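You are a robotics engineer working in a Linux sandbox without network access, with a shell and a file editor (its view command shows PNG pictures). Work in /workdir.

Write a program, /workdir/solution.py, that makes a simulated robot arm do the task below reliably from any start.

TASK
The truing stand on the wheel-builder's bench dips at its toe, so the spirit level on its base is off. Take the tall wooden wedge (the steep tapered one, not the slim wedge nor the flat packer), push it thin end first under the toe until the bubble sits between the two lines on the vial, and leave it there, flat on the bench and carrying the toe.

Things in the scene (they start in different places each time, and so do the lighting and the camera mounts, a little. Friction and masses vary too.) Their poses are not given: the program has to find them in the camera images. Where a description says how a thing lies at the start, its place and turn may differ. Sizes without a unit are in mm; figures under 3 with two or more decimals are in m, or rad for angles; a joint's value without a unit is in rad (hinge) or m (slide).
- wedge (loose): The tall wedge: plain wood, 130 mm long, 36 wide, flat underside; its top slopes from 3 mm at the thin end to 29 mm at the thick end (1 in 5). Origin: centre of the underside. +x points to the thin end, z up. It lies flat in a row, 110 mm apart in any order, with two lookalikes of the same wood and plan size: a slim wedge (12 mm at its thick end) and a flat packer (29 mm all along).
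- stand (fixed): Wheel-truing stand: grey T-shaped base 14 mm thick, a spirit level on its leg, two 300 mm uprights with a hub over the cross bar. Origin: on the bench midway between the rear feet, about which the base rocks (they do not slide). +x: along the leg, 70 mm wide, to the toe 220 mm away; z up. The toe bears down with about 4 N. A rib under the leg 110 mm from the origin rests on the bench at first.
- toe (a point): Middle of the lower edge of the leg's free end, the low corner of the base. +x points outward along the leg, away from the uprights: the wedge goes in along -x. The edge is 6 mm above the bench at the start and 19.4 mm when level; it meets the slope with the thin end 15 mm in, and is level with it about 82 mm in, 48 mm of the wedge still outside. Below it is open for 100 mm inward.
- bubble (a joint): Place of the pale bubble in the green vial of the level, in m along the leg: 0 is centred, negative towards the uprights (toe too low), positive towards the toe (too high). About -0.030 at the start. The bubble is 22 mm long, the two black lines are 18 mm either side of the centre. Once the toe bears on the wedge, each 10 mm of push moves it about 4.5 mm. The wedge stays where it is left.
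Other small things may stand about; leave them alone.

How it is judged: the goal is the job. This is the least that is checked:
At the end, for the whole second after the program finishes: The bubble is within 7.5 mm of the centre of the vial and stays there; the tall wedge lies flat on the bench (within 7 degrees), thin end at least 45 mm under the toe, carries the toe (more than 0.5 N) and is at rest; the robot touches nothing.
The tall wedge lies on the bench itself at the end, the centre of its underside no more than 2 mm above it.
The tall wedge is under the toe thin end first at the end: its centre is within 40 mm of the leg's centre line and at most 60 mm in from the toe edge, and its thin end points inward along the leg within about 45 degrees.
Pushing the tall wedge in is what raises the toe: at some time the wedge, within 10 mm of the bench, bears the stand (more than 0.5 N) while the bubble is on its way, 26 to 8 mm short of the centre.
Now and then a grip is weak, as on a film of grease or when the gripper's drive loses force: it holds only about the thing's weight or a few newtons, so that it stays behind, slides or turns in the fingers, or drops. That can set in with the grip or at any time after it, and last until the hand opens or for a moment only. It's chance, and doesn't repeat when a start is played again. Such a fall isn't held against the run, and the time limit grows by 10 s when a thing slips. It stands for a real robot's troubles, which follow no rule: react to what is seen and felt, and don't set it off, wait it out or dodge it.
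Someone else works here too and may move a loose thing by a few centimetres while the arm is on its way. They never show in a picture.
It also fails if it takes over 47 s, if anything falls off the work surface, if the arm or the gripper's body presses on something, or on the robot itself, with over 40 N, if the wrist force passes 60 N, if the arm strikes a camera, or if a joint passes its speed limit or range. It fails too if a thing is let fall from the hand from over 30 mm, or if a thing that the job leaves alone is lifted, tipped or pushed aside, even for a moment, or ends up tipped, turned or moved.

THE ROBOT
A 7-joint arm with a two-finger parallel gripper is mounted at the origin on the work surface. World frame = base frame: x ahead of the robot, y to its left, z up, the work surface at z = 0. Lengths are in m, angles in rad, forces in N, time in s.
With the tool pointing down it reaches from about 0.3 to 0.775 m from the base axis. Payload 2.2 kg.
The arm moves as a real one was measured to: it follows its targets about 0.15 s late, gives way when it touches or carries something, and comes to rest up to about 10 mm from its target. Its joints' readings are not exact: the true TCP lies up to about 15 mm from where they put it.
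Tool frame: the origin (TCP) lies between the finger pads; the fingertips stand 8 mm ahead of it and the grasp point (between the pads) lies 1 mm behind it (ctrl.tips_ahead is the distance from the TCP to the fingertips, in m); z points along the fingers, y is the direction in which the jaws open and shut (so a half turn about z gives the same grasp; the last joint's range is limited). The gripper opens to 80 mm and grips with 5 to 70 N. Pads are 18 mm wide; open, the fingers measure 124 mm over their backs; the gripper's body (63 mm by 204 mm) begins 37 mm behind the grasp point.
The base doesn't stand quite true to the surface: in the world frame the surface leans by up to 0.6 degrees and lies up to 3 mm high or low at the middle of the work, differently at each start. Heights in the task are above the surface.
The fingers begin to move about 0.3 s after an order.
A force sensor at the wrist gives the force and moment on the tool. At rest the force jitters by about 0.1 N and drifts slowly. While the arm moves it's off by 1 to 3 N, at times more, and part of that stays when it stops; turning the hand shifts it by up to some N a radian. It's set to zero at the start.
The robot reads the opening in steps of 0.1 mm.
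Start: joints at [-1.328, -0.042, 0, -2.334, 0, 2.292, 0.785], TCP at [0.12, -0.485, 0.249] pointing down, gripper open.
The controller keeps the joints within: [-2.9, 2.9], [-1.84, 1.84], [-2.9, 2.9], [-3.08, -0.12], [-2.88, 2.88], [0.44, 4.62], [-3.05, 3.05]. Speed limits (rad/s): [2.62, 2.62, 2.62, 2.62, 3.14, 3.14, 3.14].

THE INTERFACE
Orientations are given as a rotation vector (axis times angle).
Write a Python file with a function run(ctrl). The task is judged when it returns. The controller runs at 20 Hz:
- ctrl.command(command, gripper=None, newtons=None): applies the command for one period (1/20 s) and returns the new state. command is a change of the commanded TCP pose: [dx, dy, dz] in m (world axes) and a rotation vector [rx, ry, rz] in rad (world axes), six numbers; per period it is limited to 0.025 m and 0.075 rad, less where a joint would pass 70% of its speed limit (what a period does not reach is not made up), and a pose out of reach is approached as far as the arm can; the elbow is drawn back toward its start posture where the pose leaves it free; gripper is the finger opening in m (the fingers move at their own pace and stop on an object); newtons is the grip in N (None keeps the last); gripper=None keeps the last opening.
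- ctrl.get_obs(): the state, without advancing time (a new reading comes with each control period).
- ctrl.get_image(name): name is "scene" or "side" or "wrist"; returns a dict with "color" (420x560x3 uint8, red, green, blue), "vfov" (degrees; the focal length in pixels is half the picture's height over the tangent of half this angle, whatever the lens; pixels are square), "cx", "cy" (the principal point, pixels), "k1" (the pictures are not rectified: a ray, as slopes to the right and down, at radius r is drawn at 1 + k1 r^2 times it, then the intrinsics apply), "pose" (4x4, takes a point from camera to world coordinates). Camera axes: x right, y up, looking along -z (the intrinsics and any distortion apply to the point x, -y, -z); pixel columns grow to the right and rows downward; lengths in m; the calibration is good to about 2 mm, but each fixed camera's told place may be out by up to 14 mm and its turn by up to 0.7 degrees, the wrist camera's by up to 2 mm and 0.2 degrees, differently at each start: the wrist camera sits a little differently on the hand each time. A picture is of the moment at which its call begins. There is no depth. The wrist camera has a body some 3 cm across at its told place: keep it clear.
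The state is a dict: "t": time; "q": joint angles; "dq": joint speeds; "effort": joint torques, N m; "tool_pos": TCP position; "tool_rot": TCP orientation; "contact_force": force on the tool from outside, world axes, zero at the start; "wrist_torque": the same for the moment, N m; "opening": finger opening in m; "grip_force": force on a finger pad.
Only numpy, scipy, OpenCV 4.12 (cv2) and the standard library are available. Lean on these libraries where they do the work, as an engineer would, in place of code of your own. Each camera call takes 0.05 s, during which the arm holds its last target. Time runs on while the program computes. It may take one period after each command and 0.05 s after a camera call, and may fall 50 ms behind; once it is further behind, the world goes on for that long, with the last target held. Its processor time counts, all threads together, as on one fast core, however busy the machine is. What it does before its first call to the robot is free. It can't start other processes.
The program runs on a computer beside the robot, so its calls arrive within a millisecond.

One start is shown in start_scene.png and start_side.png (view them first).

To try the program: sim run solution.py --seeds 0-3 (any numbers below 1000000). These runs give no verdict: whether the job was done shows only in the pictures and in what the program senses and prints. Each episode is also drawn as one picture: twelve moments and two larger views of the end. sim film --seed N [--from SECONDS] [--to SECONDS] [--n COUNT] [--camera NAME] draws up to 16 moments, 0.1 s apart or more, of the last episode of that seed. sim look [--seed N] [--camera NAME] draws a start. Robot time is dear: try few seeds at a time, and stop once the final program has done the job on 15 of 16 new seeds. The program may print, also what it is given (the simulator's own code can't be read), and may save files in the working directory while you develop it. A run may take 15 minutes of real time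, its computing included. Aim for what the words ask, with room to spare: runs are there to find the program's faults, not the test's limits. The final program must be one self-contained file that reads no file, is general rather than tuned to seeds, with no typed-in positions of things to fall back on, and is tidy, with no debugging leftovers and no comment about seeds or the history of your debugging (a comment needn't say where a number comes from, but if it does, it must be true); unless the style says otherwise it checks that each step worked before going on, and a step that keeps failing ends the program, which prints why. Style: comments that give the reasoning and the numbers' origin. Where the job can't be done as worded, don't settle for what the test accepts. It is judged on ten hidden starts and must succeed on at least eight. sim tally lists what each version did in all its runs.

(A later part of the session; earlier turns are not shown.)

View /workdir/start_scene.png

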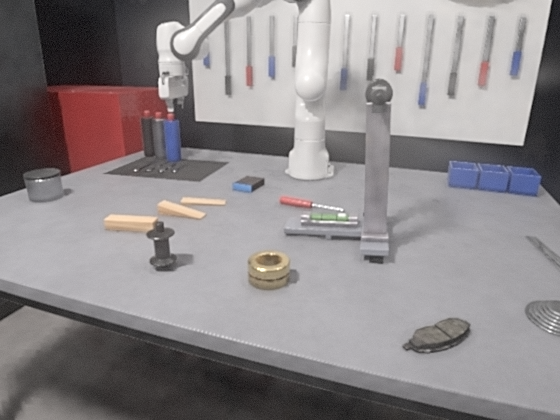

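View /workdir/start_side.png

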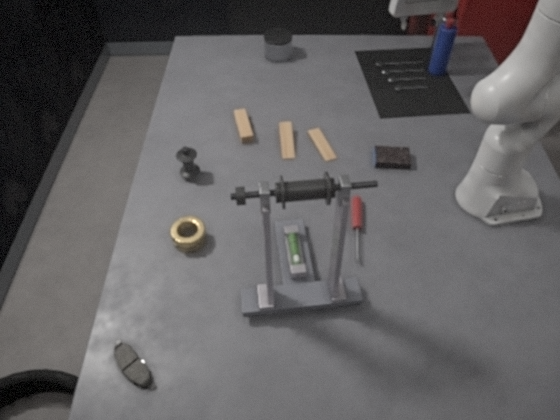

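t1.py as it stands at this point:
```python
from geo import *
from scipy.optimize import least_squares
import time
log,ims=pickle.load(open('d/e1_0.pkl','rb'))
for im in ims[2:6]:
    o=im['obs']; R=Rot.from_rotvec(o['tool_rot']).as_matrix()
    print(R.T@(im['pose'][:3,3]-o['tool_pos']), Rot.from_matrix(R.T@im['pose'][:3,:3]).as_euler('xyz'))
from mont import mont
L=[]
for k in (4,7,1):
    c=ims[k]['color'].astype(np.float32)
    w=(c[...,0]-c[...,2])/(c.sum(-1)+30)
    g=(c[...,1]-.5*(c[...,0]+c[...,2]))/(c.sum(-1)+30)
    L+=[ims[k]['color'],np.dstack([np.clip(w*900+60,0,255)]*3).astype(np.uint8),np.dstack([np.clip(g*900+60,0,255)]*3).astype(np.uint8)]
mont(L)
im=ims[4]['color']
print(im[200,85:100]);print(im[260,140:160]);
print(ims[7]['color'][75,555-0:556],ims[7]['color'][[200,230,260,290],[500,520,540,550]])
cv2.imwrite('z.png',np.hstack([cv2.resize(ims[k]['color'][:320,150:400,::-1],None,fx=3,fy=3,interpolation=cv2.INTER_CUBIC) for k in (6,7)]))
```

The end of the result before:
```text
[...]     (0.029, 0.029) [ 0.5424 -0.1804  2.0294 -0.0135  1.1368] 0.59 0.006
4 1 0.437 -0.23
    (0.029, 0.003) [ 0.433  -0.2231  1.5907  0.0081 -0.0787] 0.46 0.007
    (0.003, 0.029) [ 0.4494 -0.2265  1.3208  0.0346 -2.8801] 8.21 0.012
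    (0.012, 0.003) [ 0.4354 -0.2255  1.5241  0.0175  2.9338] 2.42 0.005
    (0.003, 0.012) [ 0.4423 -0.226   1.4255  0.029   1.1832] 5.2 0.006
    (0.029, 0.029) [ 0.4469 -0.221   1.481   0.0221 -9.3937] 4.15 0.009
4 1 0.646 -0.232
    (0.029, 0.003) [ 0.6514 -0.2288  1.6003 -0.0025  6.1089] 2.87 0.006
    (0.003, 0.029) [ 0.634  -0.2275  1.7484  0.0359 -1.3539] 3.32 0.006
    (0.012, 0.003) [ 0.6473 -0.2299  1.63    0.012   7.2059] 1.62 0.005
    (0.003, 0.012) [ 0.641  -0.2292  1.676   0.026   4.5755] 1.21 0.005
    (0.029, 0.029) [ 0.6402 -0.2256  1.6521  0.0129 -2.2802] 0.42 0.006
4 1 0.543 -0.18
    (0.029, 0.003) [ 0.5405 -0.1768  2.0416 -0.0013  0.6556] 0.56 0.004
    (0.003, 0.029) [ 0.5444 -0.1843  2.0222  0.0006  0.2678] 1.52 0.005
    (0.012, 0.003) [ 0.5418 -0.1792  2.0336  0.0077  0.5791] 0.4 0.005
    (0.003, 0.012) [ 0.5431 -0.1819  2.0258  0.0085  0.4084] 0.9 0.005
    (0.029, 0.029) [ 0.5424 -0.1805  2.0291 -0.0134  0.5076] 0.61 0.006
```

```bash
cd /workdir; cat > solution.py <<'E'
"""Level the truing stand by pushing the tall wedge under its toe.

The fixed cameras only say where to look. All that needs millimetres is measured
with the wrist camera, whose pose shares the error of the joint readings, so that
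the error drops out. The job is one loop: find the wedge, grip it, carry it to the
toe unless it lies there already, slide it in, let go, read the bubble. A slip or
a moved wedge just starts another round.

Lengths are in m. A piece's pose is (x, y, z, yaw) of the centre of its underside,
yaw towards its thin end. A hand pose is (x, y, z, yaw, tilt) of the TCP, yaw towards
the camera's side of the hand.
"""
from collections import deque, namedtuple
from itertools import permutations, product

import cv2
import numpy as np
from scipy.ndimage import gaussian_filter1d
from scipy.optimize import least_squares
from scipy.spatial import cKDTree
from scipy.spatial.transform import Rotation

cv2.setNumThreads(1)

# From the task's description.
DT = 0.05
TIME_LIMIT = 47.0
LENGTH, WIDTH = 0.130, 0.036
HEIGHTS = {"tall": (0.029, 0.003), "slim": (0.012, 0.003), "packer": (0.029, 0.029)}
LEG_WIDTH, LEG_LENGTH = 0.070, 0.220
LEVEL_DEPTH = 0.082        # thin end this far under the toe when the stand is level
BUBBLE_PER_PUSH = 0.45
BUBBLE_LENGTH = 0.022
LINE_OFFSET = 0.018
BUBBLE_ALLOWED = 0.0075

# Measured in wrist pictures of the level.
VIAL_FROM_TOE = 0.110
VIAL_LENGTH = 0.096
VIAL_HEIGHT = 0.042

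# The hand leans back from the thin end, which brings that end into the wrist camera's
# view and keeps the hand off the stand. Its body still passes 13 mm over the packer.
TILT = 0.30
GRIP_BACK = 0.041          # behind the wedge's centre: 24 mm short of the toe when level
GRIP_HEIGHT = 0.015        # of the TCP: the fingertips' corners clear the bench by 5 mm
GRIP_FORCE = 40.0
FINGER_THICKNESS = 0.022   # (124 mm over the backs - 80 mm opening) / 2
STAND_OFF = 0.014          # thin end to toe at set-down: more than the arm's 10 mm error
PRESS = 3.5                # N onto the bench, above the force sensor's 3 N error
JAM_FORCE = 22.0           # N; lifting a 4 N toe against friction takes under half of it
BUBBLE_GOAL = 0.0035       # about half of what is allowed
UP = np.array([0.0, 0.0, 1.0])

Fit = namedtuple("Fit", "pose misfit cover")
Stand = namedtuple("Stand", "toe yaw")


class Retry(Exception):
    """A step did not work; another round may."""


def heading(yaw):
    return np.array([np.cos(yaw), np.sin(yaw), 0.0])


def wrap(angle):
    return (angle + np.pi) % (2 * np.pi) - np.pi


def place(points, pose):
    """Points of a body lying at pose, in world coordinates."""
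    c, s = np.cos(pose[3]), np.sin(pose[3])
    return points @ np.array([[c, s, 0], [-s, c, 0], [0, 0, 1]]) + pose[:3]


def box(xs, ys, zs):
    return np.array(list(product(xs, ys, zs)), float)


def corners(kind):
    thick, thin = HEIGHTS[kind]
    ys = (-WIDTH / 2, WIDTH / 2)
    return np.vstack([box([-LENGTH / 2], ys, (0, thick)), box([LENGTH / 2], ys, (0, thin))])


CORNERS = {kind: corners(kind) for kind in HEIGHTS}


def hull(points):
    return points[cv2.convexHull(points.astype(np.float32), returnPoints=False)[:, 0]]


def outside(polygon, points):
    """How far each point lies outside a convex polygon (negative inside)."""
    edges = np.roll(polygon, -1, axis=0) - polygon
    normals = np.c_[edges[:, 1], -edges[:, 0]] / np.linalg.norm(edges, axis=1)[:, None]
    return (points @ normals.T - (polygon * normals).sum(1)).max(1)


def gap(a, b):
    """Clearance between two convex bodies seen from above (negative if they overlap)."""
    a, b = hull(a[:, :2]), hull(b[:, :2])
    along = np.linspace(0, 1, 14)[:, None, None]
    rims = [(p + along * (np.roll(p, -1, axis=0) - p)).reshape(-1, 2) for p in (a, b)]
    return min(outside(a, rims[1]).min(), outside(b, rims[0]).min())


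# ---------------------------------------------------------------- seeing

class View:
    """One picture with its camera model and the colour measures for wood and vial."""

    def __init__(self, image):
        self.rgb = image["color"].astype(np.float32)
        self.shape = self.rgb.shape[:2]
        self.focal = self.shape[0] / 2 / np.tan(np.radians(image["vfov"]) / 2)
        self.K = np.array([[self.focal, 0, image["cx"]], [0, self.focal, image["cy"]], [0, 0, 1]])
        self.distortion = np.array([image["k1"], 0, 0, 0])
        self.origin = image["pose"][:3, 3]
        self.axes = image["pose"][:3, :3] * [1, -1, -1]     # OpenCV's camera axes
        # Colour differences over brightness hardly change in shadow. The grey bench
        # fills most of a picture, so the median is the light's tint.
        r, g, b = cv2.split(self.rgb)
        self.brightness = r + g + b
        warm, green = (r - b) / (self.brightness + 30), (g - (r + b) / 2) / (self.brightness + 30)
        self.warm = warm - np.median(warm[::6, ::6])
        self.green = green - np.median(green[::6, ::6])
        # Wood is about 0.14 warm and not green; brass is greener, red paint much less green.
        self.wood = ((self.warm > 0.06) & (self.green < 0.022) & (self.green > -0.05)
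                     & (self.brightness > 70)).astype(np.uint8)
        self.hidden = np.ones(self.shape, np.uint8)
        self.hidden[3:-3, 3:-3] = 0

    def ideal(self, points):
        """World points to undistorted pixels, counted from the principal point."""
        local = (points - self.origin) @ self.axes
        return self.focal * local[:, :2] / np.maximum(local[:, 2:], 0.005)

    def distort(self, ideal):
        r2 = np.minimum((ideal ** 2).sum(1, keepdims=True) / self.focal ** 2, 3.0)
        return ideal * (1 + self.distortion[0] * r2) + self.K[:2, 2]

    def undistort(self, pixels):
        pixels = np.asarray(pixels, float).reshape(-1, 1, 2)
        return self.focal * cv2.undistortPoints(pixels, self.K, self.distortion)[:, 0]

    def on_plane(self, pixels, z):
        ideal = self.undistort(pixels)
        rays = np.c_[ideal, np.full(len(ideal), self.focal)] @ self.axes.T
        return self.origin + rays * (z - self.origin[2]) / rays[:, 2:]

    def rim(self, points, spacing=4.0):
        """Ideal pixels spread along the silhouette of a convex body."""
        polygon = hull(self.ideal(points))
        return np.vstack([np.linspace(a, b, int(np.linalg.norm(b - a) / spacing) + 1, endpoint=False)
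                          for a, b in zip(polygon, np.roll(polygon, -1, axis=0))])

    def hide(self, points):
        """Mark what a convex body covers: a wood edge there is not the wood's own."""
        cv2.fillPoly(self.hidden, [self.distort(self.rim(points, 25.0)).round().astype(np.int32)], 1)

    def visible(self, pixels):
        u, v = np.round(pixels).astype(int).T
        return self.hidden[v.clip(0, self.shape[0] - 1), u.clip(0, self.shape[1] - 1)] == 0

    def wood_edge(self):
        """Ideal pixels on the free outline of all the wood in the picture."""
        pixels = np.vstack([np.zeros((1, 2))] + blobs(self.wood, 300))
        pixels = pixels[self.visible(pixels)]
        return self.undistort(pixels) if len(pixels) else pixels


def blobs(mask, min_area):
    found, _ = cv2.findContours(mask, cv2.RETR_EXTERNAL, cv2.CHAIN_APPROX_NONE)
    return [c[:, 0].astype(float) for c in found if cv2.contourArea(c) >= min_area]


def rectangle(points):
    """Centre, length, width and yaw of the smallest rectangle around world points."""
    centre, (a, b), degrees = cv2.minAreaRect(points[:, :2].astype(np.float32))
    return np.r_[centre, points[0, 2]], max(a, b), min(a, b), np.radians(degrees + 90 * (b > a))


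def fit_piece(view, edge, kind, guess, z_sigma=0.02):
    """Fit a piece's silhouette to the wood's outline. Its known size gives its height.

    misfit is the rms distance in pixels, cover the share of the silhouette's visible
    rim that has wood outline on it.
    """
    def distance(pose, points):
        return outside(hull(view.ideal(place(CORNERS[kind], pose))), points)

    def residuals(pose, points):
        # The weak pull towards the guess only settles what the picture leaves open.
        return np.r_[distance(pose, points), (pose - guess) / [0.02, 0.02, z_sigma / 3, 0.3]]

    pose = guess = np.asarray(guess, float)
    pixels_per_m = view.focal / np.linalg.norm(view.origin - guess[:3])
    for gate in (0.014 * pixels_per_m, 0.006 * pixels_per_m, 4.0):
        points = edge[np.abs(distance(pose, edge)) < gate]
        if len(points) < 60:
            return Fit(pose, np.inf, 0.0)
        points = points[::len(points) // 150 + 1]
        pose = least_squares(residuals, pose, args=(points,), loss="soft_l1", max_nfev=15,
                             x_scale=[0.001, 0.001, 0.001, 0.01], ftol=1e-3).x
    rim = view.rim(place(CORNERS[kind], pose))
    rim = rim[view.visible(view.distort(rim))]
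    cover = np.mean(cKDTree(edge).query(rim)[0] < 3.0) if len(rim) > 15 else 0.0
    return Fit(pose, np.sqrt(np.mean(distance(pose, points) ** 2)), cover)


def is_good(fit):
    return fit.misfit < 1.6 and fit.cover > 0.7


def identify(view, bench, bench_sigma):
    """Name the wooden pieces in a wrist picture: {kind: pose}, empty if in doubt.

    Taken for the wrong kind, a piece fits worse and seems to lie some 10 mm above or
    below the others, so the naming is sought that fits well on one common bench.
    """
    edge = view.wood_edge()
    # Opening the mask by half a piece's width parts pieces that touch at a corner.
    size = int(0.5 * WIDTH * view.focal / (view.origin[2] - bench)) | 1
    parted = cv2.erode(view.wood, cv2.getStructuringElement(cv2.MORPH_ELLIPSE, (size, size)))
    candidates = []
    for blob in blobs(parted, 100):
        centre, length, width, yaw = rectangle(view.on_plane(blob, bench + 0.015))
        length += WIDTH / 2
        if not (0.04 < length < 0.17 and 0.008 < width < 0.045):
            continue
        fits = {}
        for kind, turn in product(HEIGHTS, (yaw, yaw + np.pi)):
            # Start from the thick end: the thin one may be under the toe.
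            guess = centre + heading(turn) * (LENGTH - length) / 2
            fits.setdefault(kind, []).append(fit_piece(view, edge, kind, [*guess[:2], bench, turn]))
        if any(is_good(fit) for pair in fits.values() for fit in pair):
            candidates.append(fits)
    if not 1 <= len(candidates) <= 3:
        return {}
    namings = []
    for kinds in permutations(HEIGHTS, len(candidates)):
        for fits in product(*(c[kind] for c, kind in zip(candidates, kinds))):
            z = np.array([fit.pose[2] for fit in fits])
            cost = (sum((min(fit.misfit, 9) / 0.3) ** 2 + 30 * (1 - fit.cover) for fit in fits)
                    + np.sum((z - z.mean()) ** 2) / 0.003 ** 2 + (z.mean() - bench) ** 2 / bench_sigma ** 2)
            namings.append((cost, {kind: fit.pose for kind, fit in zip(kinds, fits)}))
    namings.sort(key=lambda naming: naming[0])
    cost, best = namings[0]
    if "tall" not in best:
        return {}

    def agrees(naming):
        return ("tall" in naming and np.linalg.norm(naming["tall"][:2] - best["tall"][:2]) < 0.03
                and abs(wrap(naming["tall"][3] - best["tall"][3])) < 1.0)

    rival = next(c for c, naming in namings if not agrees(naming))
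    return best if rival - cost > 3.0 else {}


def rough_row(view):
    """Middle of the wooden pieces in a fixed camera's picture, or None."""
    shapes = [rectangle(view.on_plane(blob, 0.012)) for blob in blobs(view.wood, 60)]
    centres = [centre for centre, length, width, _ in shapes
               if 0.10 < length < 0.19 and 0.025 < width < 0.15 and within_reach(centre)]
    return np.mean(centres, axis=0) if centres else None


def within_reach(point):
    return 0.25 < np.hypot(point[0], point[1]) < 0.85


def vial_points(view, bench):
    """World points around the green of the vial, or None."""
    mask = ((view.green > 0.07) & (view.warm < 1.2 * view.green) & (view.brightness > 60)).astype(np.uint8)
    parts = [(len(blob), view.on_plane(blob, bench + VIAL_HEIGHT)) for blob in blobs(mask, 6)]
    parts = [part for part in parts if within_reach(part[1].mean(0))]
    if not parts:
        return None
    # The lines and the bubble may cut the green into several parts.
    largest = max(parts, key=lambda part: part[0])[1].mean(0)
    return np.vstack([p for _, p in parts if np.linalg.norm(p.mean(0) - largest) < 0.8 * VIAL_LENGTH])


def read_level(view, bench):
    """The vial's centre, a yaw along it and the bubble's place in that direction, or None."""
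    points = vial_points(view, bench)
    if points is None:
        return None
    centre, length, _, yaw = rectangle(points)
    if abs(length - VIAL_LENGTH) > 0.015:
        return None
    # Resample the vial on a 0.25 mm grid, rows along it.
    along, across = np.arange(-0.044, 0.044, 0.00025), np.arange(-0.006, 0.0061, 0.0005)
    grid = place(box(along, across, [0]), np.r_[centre, yaw])
    pixels = view.distort(view.ideal(grid)).reshape(len(along), len(across), 2).astype(np.float32)
    green, bright = (cv2.remap(layer, pixels, None, cv2.INTER_LINEAR) for layer in (view.green, view.brightness))
    # The lines: the darkest pair of thin bands that are about the right distance apart.
    profile = np.log(bright + 30).mean(1)
    dark = gaussian_filter1d(profile, 10) - gaussian_filter1d(profile, 2)
    pairs = ((np.abs(along[None] - along[:, None] - 2 * LINE_OFFSET) < 0.004)
             & (np.abs(along[None] + along[:, None]) / 2 < 0.007))
    score = np.where(pairs, dark[None] + dark[:, None], -np.inf)
    first, second = np.unravel_index(score.argmax(), score.shape)
    # The bubble: the stretch of its length that is least green.
    core = green[:, np.abs(across) < 0.003].mean(1)
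    pale = (core < 0.5 * np.percentile(core, 70)).astype(float)
    share = np.convolve(pale, np.ones(int(BUBBLE_LENGTH / 0.00025)), "same") * 0.00025 / BUBBLE_LENGTH
    if min(dark[first], dark[second]) < 0.03 or share.max() < 0.6:
        return None
    middle, half = (along[first] + along[second]) / 2, (along[second] - along[first]) / 2
    bubble = along[share > share.max() - 0.03].mean()
    return centre + heading(yaw) * middle, yaw, (bubble - middle) * LINE_OFFSET / half


# ---------------------------------------------------------------- moving

def hand_rotation(pose):
    return Rotation.from_euler("ZYX", [pose[3], -pose[4], np.pi])


def hand_pose(position, yaw):
    # Of the yaws a whole turn apart, take the one that the last joint reaches: its range
    # is centred where the yaw is 0.785 more than the bearing from the base.
    middle = np.arctan2(position[1], position[0]) + 0.785
    return np.r_[position, middle + wrap(yaw - middle), TILT]


class Arm:
    """Smooth moves, with an integral trim against the joints' friction."""

    def __init__(self, ctrl):
        self.ctrl = ctrl
        self.obs = ctrl.get_obs()
        self.target = self.pose()
        self.sent = (self.obs["tool_pos"], Rotation.from_rotvec(self.obs["tool_rot"]))
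        self.recent = deque([self.target] * 4, maxlen=4)    # the arm follows 0.15 s late
        self.trim = np.zeros(6)

    def pose(self):
        yaw, pitch, _ = Rotation.from_rotvec(self.obs["tool_rot"]).as_euler("ZYX")
        return np.r_[hand_pose(self.obs["tool_pos"], yaw)[:4], -pitch]

    def error(self, pose):
        turn = hand_rotation(pose) * Rotation.from_rotvec(self.obs["tool_rot"]).inv()
        return np.r_[pose[:3] - self.obs["tool_pos"], turn.as_rotvec()]

    def force(self):
        return self.obs["contact_force"]

    def step(self, target, press=None, **grip):
        """One period towards target. With press = (N, force at rest), force sets the height."""
        self.target = np.array(target, float)
        self.recent.append(self.target)
        travel = np.abs(self.recent[-1] - self.recent[0])
        # At speed, lag would be mistaken for friction.
        if travel[:3].max() < 0.012 and travel[3:].max() < 0.04:
            change = 0.15 * self.error(self.recent[0])
            if press is not None:
                change[2] = 0.00012 * (self.force()[2] - press[1][2] - press[0])
            limit = np.repeat([0.025, 0.05], 3)
            self.trim = np.clip(self.trim + change, -limit, limit)
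        else:
            self.trim *= 0.9
        position = self.target[:3] + self.trim[:3]
        rotation = Rotation.from_rotvec(self.trim[3:]) * hand_rotation(self.target)
        command = np.r_[position - self.sent[0], (rotation * self.sent[1].inv()).as_rotvec()]
        self.sent = (position, rotation)
        self.obs = self.ctrl.command(command, **grip)

    def path(self, goal, speed=0.27, via=None):
        """Targets to goal at a mean speed, bent towards via. The peaks, pi/2 times the
        mean, stay under the controller's 0.5 m/s and 1.5 rad/s."""
        start = self.target
        via = (start + goal) / 2 if via is None else via
        legs = np.array([via - start, goal - via])
        seconds = max(2 * np.linalg.norm(legs[:, :3], axis=1).max() / speed,
                      2 * np.linalg.norm(legs[:, 3:], axis=1).max() / 0.88, 0.4)
        s = (1 - np.cos(np.linspace(0, np.pi, int(seconds / DT) + 2)[1:, None])) / 2
        return (1 - s) ** 2 * start + 2 * s * (1 - s) * via + s ** 2 * goal

    def move(self, goal, speed=0.27, **grip):
        for target in self.path(goal, speed):
            self.step(target, **grip)

    def settle(self, tolerance, seconds=1.0):
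        for i in range(int(seconds / DT)):
            self.step(self.target)
            if (i >= 3 and np.linalg.norm(self.error(self.target)[:3]) < tolerance
                    and np.abs(self.obs["dq"]).max() < 0.05):
                break

    def rise(self, height, speed=0.15):
        """Straight up to a height, if not above it already."""
        if self.target[2] < height:
            self.move(np.r_[self.target[:2], height, self.target[3:]], speed)

    def set_fingers(self, opening, press=None):
        """Open or close, and wait out the fingers' 0.3 s delay and their travel."""
        widths = []
        for i in range(40):
            self.step(self.target, press, gripper=opening, newtons=GRIP_FORCE)
            widths.append(self.obs["opening"])
            if i >= 9 and np.ptp(widths[-3:]) < 0.0003:
                break

    def holding(self):
        return abs(self.obs["opening"] - WIDTH) < 0.004


# ---------------------------------------------------------------- the job

class Job:
    def __init__(self, ctrl):
        self.ctrl = ctrl
        self.arm = Arm(ctrl)
        self.bench = 0.0           # as the joint readings have it, up to 18 mm off at first
        self.bench_sigma = 0.012
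        self.stand = None
        self.bubble = None         # last reading, while the wedge has not been moved since
        self.pieces = {}
        self.search_at = None
        self.opening = 0.08

    # ---- looking

    def look(self):
        """A wrist picture with the hand and the stand's leg marked as hiding what is behind."""
        view = View(self.ctrl.get_image("wrist"))
        obs = self.arm.obs
        rotation = Rotation.from_rotvec(obs["tool_rot"])
        inner = obs["opening"] / 2 - 0.003
        parts = [box((-0.014, 0.014), (side * inner, side * (inner + 0.032)), (-0.04, 0.011)) for side in (-1, 1)]
        parts.append(box((-0.032, 0.032), (-0.1, 0.1), (-0.06, -0.036)))
        for part in parts:
            view.hide(rotation.apply(part) + obs["tool_pos"])
        if self.stand is not None:
            leg = box((-0.007, LEG_LENGTH), (-LEG_WIDTH / 2 - 0.005, LEG_WIDTH / 2 + 0.005), (0.004, 0.036))
            view.hide(place(leg, np.r_[self.stand.toe[:2], self.bench, self.stand.yaw]))
        return view

    def look_down_on(self, point, yaw, height):
        """Picture from above a point; with the hand's tilt the camera looks straight down."""
        # The wrist camera sits 68 mm along the tool's x, 25 mm along its y and 84 mm behind.
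        offset = hand_rotation([0, 0, 0, yaw, TILT]).apply([0.068, 0.025, -0.084])
        self.arm.rise(self.bench + 0.075)
        self.arm.move(hand_pose(np.r_[point[:2], self.bench + height] - offset, yaw))
        self.arm.settle(0.01)
        return self.look()

    def find_roughly(self):
        vial = row = None
        for name in ("side", "scene"):
            view = View(self.ctrl.get_image(name))
            points = vial_points(view, 0.0)
            if vial is None and points is not None:
                vial = points.mean(0)
            if row is None:
                row = rough_row(view)
            if vial is not None and row is not None:
                return vial, row
        raise Retry("the fixed cameras do not show the vial and the wedges")

    def find_stand(self):
        vial, self.search_at = self.find_roughly()
        # Come from the wedges' side and stop short of the vial: the uprights are beyond it.
        yaw = np.arctan2(*(vial - self.search_at)[1::-1])
        for short, height in ((0.04, 0.25), (0.02, 0.29), (0.06, 0.31)):
            view = self.look_down_on(vial - short * heading(yaw), yaw, height)
            level = read_level(view, self.bench)
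            if level is not None and abs(level[2]) > 0.012:
                centre, along, bubble = level
                inward = along if bubble > 0 else along + np.pi     # the bubble is at the high end
                self.stand = Stand(centre - VIAL_FROM_TOE * heading(inward), wrap(inward))
                return
        raise Retry("cannot make out the spirit level")

    def read_bubble(self):
        toe, yaw = self.stand
        for inward, height in ((0.09, 0.22), (0.10, 0.25), (0.07, 0.27)):
            level = read_level(self.look_down_on(toe + inward * heading(yaw), yaw, height), self.bench)
            if level is not None:
                self.bubble = -level[2] * np.sign(np.cos(level[1] - yaw))
                return
        raise Retry("cannot read the bubble")

    def survey(self):
        """Tell the tall wedge from its lookalikes; other viewpoints settle a doubt."""
        yaw = self.stand.yaw
        for back, side, height in ((0.03, 0, 0.29), (0.05, 0.07, 0.33), (0.0, -0.07, 0.36)):
            point = self.search_at - back * heading(yaw) + side * heading(yaw + np.pi / 2)
            found = identify(self.look_down_on(point, yaw, height), self.bench, self.bench_sigma)
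            if found:
                self.pieces.update(found)
                self.bench, self.bench_sigma = found["tall"][2], 0.004
                return
        raise Retry("cannot tell which piece is the tall wedge")

    def track(self):
        """Refit the pieces where they were last seen, and return the wedge's pose."""
        view = self.look()
        edge = view.wood_edge()
        for kind, pose in list(self.pieces.items()):
            fit = fit_piece(view, edge, kind, pose, z_sigma=0.004)
            if is_good(fit) and abs(fit.pose[2] - pose[2]) < 0.008:
                self.pieces[kind] = fit.pose
            elif kind == "tall":
                self.lose_wedge(pose)
                raise Retry("the wedge is not where it was")
        self.bench = self.pieces["tall"][2]
        return self.pieces["tall"]

    def lose_wedge(self, near):
        self.search_at = np.array(near[:3])
        self.pieces.pop("tall", None)

    # ---- geometry of the task

    def lookalikes(self):
        return [(HEIGHTS[kind][0], place(CORNERS[kind], pose))
                for kind, pose in self.pieces.items() if kind != "tall"]

    def at_toe(self, wedge):
        """The thin end's depth under the toe and offset from the leg's line, and the wedge's turn."""
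        toe, yaw = self.stand
        tip = wedge[:3] + LENGTH / 2 * heading(wedge[3]) - toe
        return tip @ heading(yaw), tip @ heading(yaw + np.pi / 2), wrap(wedge[3] - yaw)

    def wedge_at_depth(self, depth):
        toe, yaw = self.stand
        return np.r_[(toe + (depth - LENGTH / 2) * heading(yaw))[:2], self.bench, yaw]

    def hand_for(self, wedge_goal):
        """The hand pose that brings the gripped wedge to a pose."""
        wedge, hand = self.pieces["tall"], self.arm.pose()
        turn = wrap(wedge_goal[3] - wedge[3])
        position = place(hand[:3] - wedge[:3], np.r_[wedge_goal[:3], turn])
        return np.r_[hand_pose(position, hand[3] + turn)[:4], hand[4]]

    def wedge_in(self, hand, gripped):
        """Where a hand pose puts the wedge; gripped is (hand, wedge) at the time of the grip."""
        turn = hand[3] - gripped[0][3]
        return np.r_[place(gripped[1][:3] - gripped[0][:3], np.r_[hand[:3], turn]), gripped[1][3] + turn]

    @staticmethod
    def fingers(opening, back):
        """The outline of both fingers together, in the wedge's frame."""
        half = opening / 2 + FINGER_THICKNESS
        return box((-back - 0.018, -back + 0.012), (-half, half), [0])

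    def plan_grip(self, wedge):
        """The widest opening, and a place along the wedge, that keep the fingers off the rest."""
        # A wedge that is too far in has to be taken nearer its end.
        least = np.clip(self.at_toe(wedge)[0] - LEVEL_DEPTH, 0, 0.016) if self.in_lane(wedge) else 0
        backs = [GRIP_BACK + least] if self.in_lane(wedge) else [GRIP_BACK, GRIP_BACK + 0.012]
        options = []
        for opening, back in product((0.062, 0.056, 0.050, 0.045), backs):
            outline = place(self.fingers(opening, back), wedge)
            clearance = min([gap(outline, other) for _, other in self.lookalikes()], default=1.0)
            # Room outside the fingers counts as much as room inside them.
            options.append((min(clearance, (opening - WIDTH) / 2), -back, opening))
        _, back, self.opening = max(options)
        return hand_pose(wedge[:3] + back * heading(wedge[3]) + GRIP_HEIGHT * UP, wedge[3])

    def in_lane(self, wedge):
        """Whether the wedge can be slid home from where it lies."""
        depth, offset, turn = self.at_toe(wedge)
        if depth > 0:
            return abs(offset) < 0.045 and abs(turn) < 0.6 and depth < LENGTH
        return depth > -0.05 and abs(offset) < 0.015 and abs(turn) < 0.2

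    # ---- handling

    def grip(self):
        """Come down on the wedge, looking again at each stage, and close the fingers."""
        arm = self.arm
        arm.rise(self.bench + 0.075)
        # At the lower stage the fingertips are still 10 mm above the wood.
        for above, speed, tolerance in ((0.075, 0.27, 0.006), (0.034, 0.08, 0.002)):
            arm.move(self.plan_grip(self.pieces["tall"]) + [0, 0, above, 0, 0], speed, gripper=self.opening)
            arm.settle(tolerance)
            self.track()
        for _ in range(3):
            goal = self.plan_grip(self.pieces["tall"])
            error = arm.error(goal)
            if np.hypot(*error[:2]) < 0.003 and abs(error[5]) < 0.05:
                break
            arm.move(goal + [0, 0, 0.034, 0, 0], 0.08, gripper=self.opening)
            arm.settle(0.002)
            self.track()
        rest = arm.force()
        for target in np.vstack([arm.path(goal, 0.04), np.tile(goal, (5, 1))]):
            arm.step(target, gripper=self.opening)
            if arm.force()[2] - rest[2] > 6.0:
                if arm.pose()[2] - goal[2] > 0.004:
                    self.lose_wedge(self.pieces["tall"])
                    raise Retry("the fingers met something on the way down")
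                arm.move(arm.pose() + [0, 0, 0.003, 0, 0])
                break
        wedge = self.track()
        if np.hypot(*arm.error(self.plan_grip(wedge))[:2]) > 0.008:
            raise Retry("the wedge is not between the fingers")
        arm.set_fingers(0.0)
        if not arm.holding():
            self.lose_wedge(wedge)
            raise Retry("the fingers did not close on the wedge")
        self.track()
        return rest

    def slipped(self, reference):
        """Whether the wedge, which should stand still in the wrist picture, has left its outline."""
        if not self.arm.holding():
            return True
        return self.look().wood[reference].mean() < 0.85

    def rim_band(self):
        """Pixels just inside the outline of the gripped wedge."""
        view = self.look()
        body = np.zeros(view.shape, np.uint8)
        rim = view.distort(view.rim(place(CORNERS["tall"], self.pieces["tall"])))
        cv2.fillPoly(body, [rim.round().astype(np.int32)], 1)
        inner, core = (cv2.erode(body & view.wood, np.ones((n, n), np.uint8)) for n in (5, 17))
        return (inner > core) & (view.hidden == 0)

    def carry(self, rest):
        """Lift the wedge and set it down in line with the leg, just short of the toe."""
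        arm = self.arm
        gripped = (arm.pose(), self.pieces["tall"])
        start = arm.target
        # Nose down by 1.5 mm, so that it is the thin end that lies on the bench.
        goal = self.hand_for(self.wedge_at_depth(-STAND_OFF)) - [0, 0, 0, 0, 0.015]
        # Leave the row lengthwise, then swing into line.
        via = (start + goal) / 2
        ahead = heading(gripped[1][3])
        via[:3] = start[:3] + ahead * max(0.6 * (goal - start)[:3] @ ahead, 0)
        # Carry low, so that a dropped wedge lands flat; higher only over a lookalike.
        load = np.vstack([CORNERS["tall"], self.fingers(WIDTH, GRIP_BACK)])
        swept = [place(load, self.wedge_in(hand, gripped)) for hand in arm.path(goal, via=via)[::2]]
        crossed = [height for height, other in self.lookalikes() if min(gap(s, other) for s in swept) < 0.012]
        lift = np.array([0, 0, max([0.008] + crossed) + 0.015, 0, 0])

        reference = self.rim_band()
        arm.move(start + lift, 0.07)
        arm.settle(0.005, 0.4)
        slipped = self.slipped(reference)
        if not slipped:
            for target in arm.path(goal + lift, 0.17, via + lift):
                arm.step(target)
                if not arm.holding():
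                    break
            arm.settle(0.003, 0.6)
            slipped = self.slipped(reference)
        if arm.holding():
            rest = self.set_down(arm.target[2] - lift[2])
        self.pieces["tall"] = self.wedge_in(arm.pose(), gripped)
        self.pieces["tall"][2] = self.bench
        if slipped:
            self.lose_wedge(self.pieces["tall"])
            raise Retry("the wedge slipped in the fingers")
        return rest

    def set_down(self, height):
        """Lower until the bench is felt near a hand height; returns the force before that."""
        arm = self.arm
        arm.move(np.r_[arm.target[:2], height + 0.009, arm.target[3:]], 0.05)
        rest = arm.force()
        while arm.target[2] > height - 0.016:
            arm.step(arm.target - [0, 0, 0.0008, 0, 0])
            if arm.force()[2] - rest[2] > PRESS:
                return rest
        self.lose_wedge(arm.target)
        raise Retry("did not feel the bench under the wedge")

    def slide(self, rest):
        """Slide the gripped wedge along the bench to where the stand is level."""
        arm = self.arm
        wedge = self.track()
        gripped = (arm.pose(), wedge)
        depth = LEVEL_DEPTH
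        if self.bubble is not None and abs(self.bubble) < 0.025:    # the toe bears on the wedge
            depth = self.at_toe(wedge)[0] - self.bubble / BUBBLE_PER_PUSH
        self.bubble = None
        goal = self.hand_for(self.wedge_at_depth(depth))
        goal[[2, 4]] = arm.target[[2, 4]]
        inward = heading(self.stand.yaw)
        # Any offset and turn are taken out early, before the wedge is far in.
        via = goal.copy()
        via[:3] -= inward * ((goal - arm.target)[:3] @ inward) / 2
        path = arm.path(goal, 0.04, via)
        jammed = False
        for i in range(len(path) + 20):
            arm.step(path[min(i, len(path) - 1)], press=(PRESS, rest))
            jammed = np.linalg.norm(arm.force() - rest) > JAM_FORCE
            arrived = i >= len(path) and abs(arm.error(goal)[:3] @ inward) < 0.001
            if jammed or arrived or not arm.holding():
                break
        if jammed:
            self.relax()
            arm.move(arm.target - np.r_[0.015 * inward, 0, 0], 0.04)
        self.pieces["tall"] = self.wedge_in(arm.pose(), gripped)
        if jammed:
            raise Retry("the wedge jammed against the toe")

    def relax(self):
        """Aim at where the hand is, so that it does not spring on when the load goes."""
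        arm = self.arm
        arm.target = arm.pose()
        arm.recent.extend([arm.target] * 4)
        arm.trim[:3] = 0

    def let_go(self):
        """Open the fingers, which never hold the wedge off the bench here, and lift them clear."""
        arm = self.arm
        if arm.obs["opening"] < WIDTH + 0.005:
            self.relax()
            arm.set_fingers(self.opening)
        arm.rise(self.bench + 0.075)

    def one_round(self):
        if self.stand is None:
            self.find_stand()
        if "tall" not in self.pieces:
            self.survey()
        rest = self.grip()
        if not self.in_lane(self.pieces["tall"]):
            self.bubble = None
            rest = self.carry(rest)
        self.slide(rest)
        self.let_go()
        self.read_bubble()

    def run(self):
        reason = ""
        for _ in range(6):
            try:
                self.one_round()
            except Retry as trouble:
                reason = str(trouble)
                self.let_go()
            else:
                reason = f"the bubble is {1000 * self.bubble:+.1f} mm from the centre"
                # Another round takes some 10 s: not worth risking for a bubble that is well inside.
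                late = self.arm.obs["t"] > TIME_LIMIT - 13.0
                if abs(self.bubble) < (BUBBLE_ALLOWED - 0.001 if late else BUBBLE_GOAL):
                    print(f"Done: {reason}.")
                    return
            print(f"At {self.arm.obs['t']:.1f} s: {reason}.")
        print(f"Giving up: {reason}.")


def run(ctrl):
    Job(ctrl).run()
E
cat > dbg_tail.py <<'E'

import pickle, os, time
np.set_printoptions(precision=4,suppress=True,linewidth=170)
class Rec:
    def __init__(s,c): s.c=c; s.log=[]; s.ims=[]; s.tips_ahead=c.tips_ahead; s.tag=''
    def get_obs(s): return s.c.get_obs()
    def command(s,cmd,**k):
        o=s.c.command(cmd,**k); s.log.append((s.tag,s.job.arm.target.copy(),s.job.arm.trim.copy(),o)); return o
    def get_image(s,n):
        o=s.c.get_obs(); im=s.c.get_image(n); s.ims.append(dict(im,name=n,obs=o,tag=s.tag,bench=s.job.bench,pieces=dict(s.job.pieces),stand=s.job.stand and tuple(s.job.stand))); return im
def run(ctrl):
    rec=Rec(ctrl); job=rec.job=Job(rec); G=globals()
    def wrapm(n):
        f=getattr(job,n)
        def g(*a,**k):
            old=rec.tag; rec.tag=n
            try: return f(*a,**k)
            finally:
                rec.tag=old; w=job.pieces.get('tall'); ex=''
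                if n=='find_stand': ex=job.stand
                if n=='survey': ex=job.pieces
                if n=='grip': ex=('open',job.opening,'hand',job.arm.pose())
                if n in('slide','carry') and w is not None: ex=np.array(job.at_toe(w))
                print(f"  {job.arm.obs['t']:.1f} {n}",ex)
        setattr(job,n,g)
    for n in 'find_stand survey grip carry set_down slide let_go read_bubble'.split(): wrapm(n)
    fp=G['fit_piece']
    def fp2(v,e,kind,g,z_sigma=.02):
        r=fp(v,e,kind,g,z_sigma)
        if z_sigma<.01 and kind=='tall': print('      track',r.pose,round(r.misfit,2),round(r.cover,2))
        return r
    G['fit_piece']=fp2
    try: job.run()
    finally:
        n=len([f for f in os.listdir('d') if f.startswith('r')]); fn='d/r%03d_%d.pkl'%(n,int(abs(rec.ims[0]['cx'])*1000)%100000); print('  saved',fn)
        pickle.dump((rec.log,rec.ims),open(fn,'wb'))
E
cat > t3.py <<'E'
import pickle,time
from solution import *
np.set_printoptions(precision=4,suppress=True,linewidth=170)
log,ims=pickle.load(open('d/e1_0.pkl','rb'))
for im in ims[:2]:
    v=View(im); print(rough_row(v),vial_points(v,0).mean(0))
for im in ims[2:5]:
    t=time.time(); print(identify(View(im),0,.012),time.time()-t)
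for im in ims[5:8]:
    t=time.time(); v=View(im); print(read_level(v,0.008),rectangle(vial_points(v,.008)),time.time()-t)
E
python3 t3.py
```

```text
[ 0.5601 -0.0629  0.012 ] [0.5569 0.1942 0.042 ]
[ 0.5935 -0.1051  0.012 ] [0.592 0.207 0.042]
{'tall': array([ 0.4303, -0.2268,  0.0115,  1.589 ]), 'packer': array([ 0.6427, -0.2325, -0.0006,  4.79  ]), 'slim': array([ 0.5382, -0.1835,  0.0118,  2.0311])} 0.09420108795166016
{'packer': array([ 0.6438, -0.2318,  0.0059,  4.789 ]), 'tall': array([ 0.4333, -0.2253,  0.0107,  1.5874]), 'slim': array([ 0.5421, -0.1817,  0.0128,  2.0281])} 0.10006833076477051
{'tall': array([ 0.4328, -0.2231,  0.0078,  1.5908]), 'packer': array([ 0.6455, -0.231 ,  0.002 ,  1.6522]), 'slim': array([ 0.5419, -0.1792,  0.0094,  2.0351])} 0.1181793212890625
None (array([0.5941, 0.1594, 0.05  ]), 0.018021367490291595, 0.012911409139633179, np.float64(2.9239577977279727)) 0.001547098159790039
(array([0.6053, 0.1999, 0.05  ]), np.float64(1.3049717041661468), np.float64(0.02988461538461538)) (array([0.6055, 0.2006, 0.05  ]), 0.09893849492073059, 0.01885354146361351, np.float64(1.3049717041661468)) 0.004430055618286133
(array([0.6044, 0.2014, 0.05  ]), np.float64(1.3176905620582018), np.float64(0.02773584905660377)) (array([0.6036, 0.1984, 0.05  ]), 0.09347987174987793, 0.019406108185648918, np.float64(1.3176905620582018)) 0.0036208629608154297
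```

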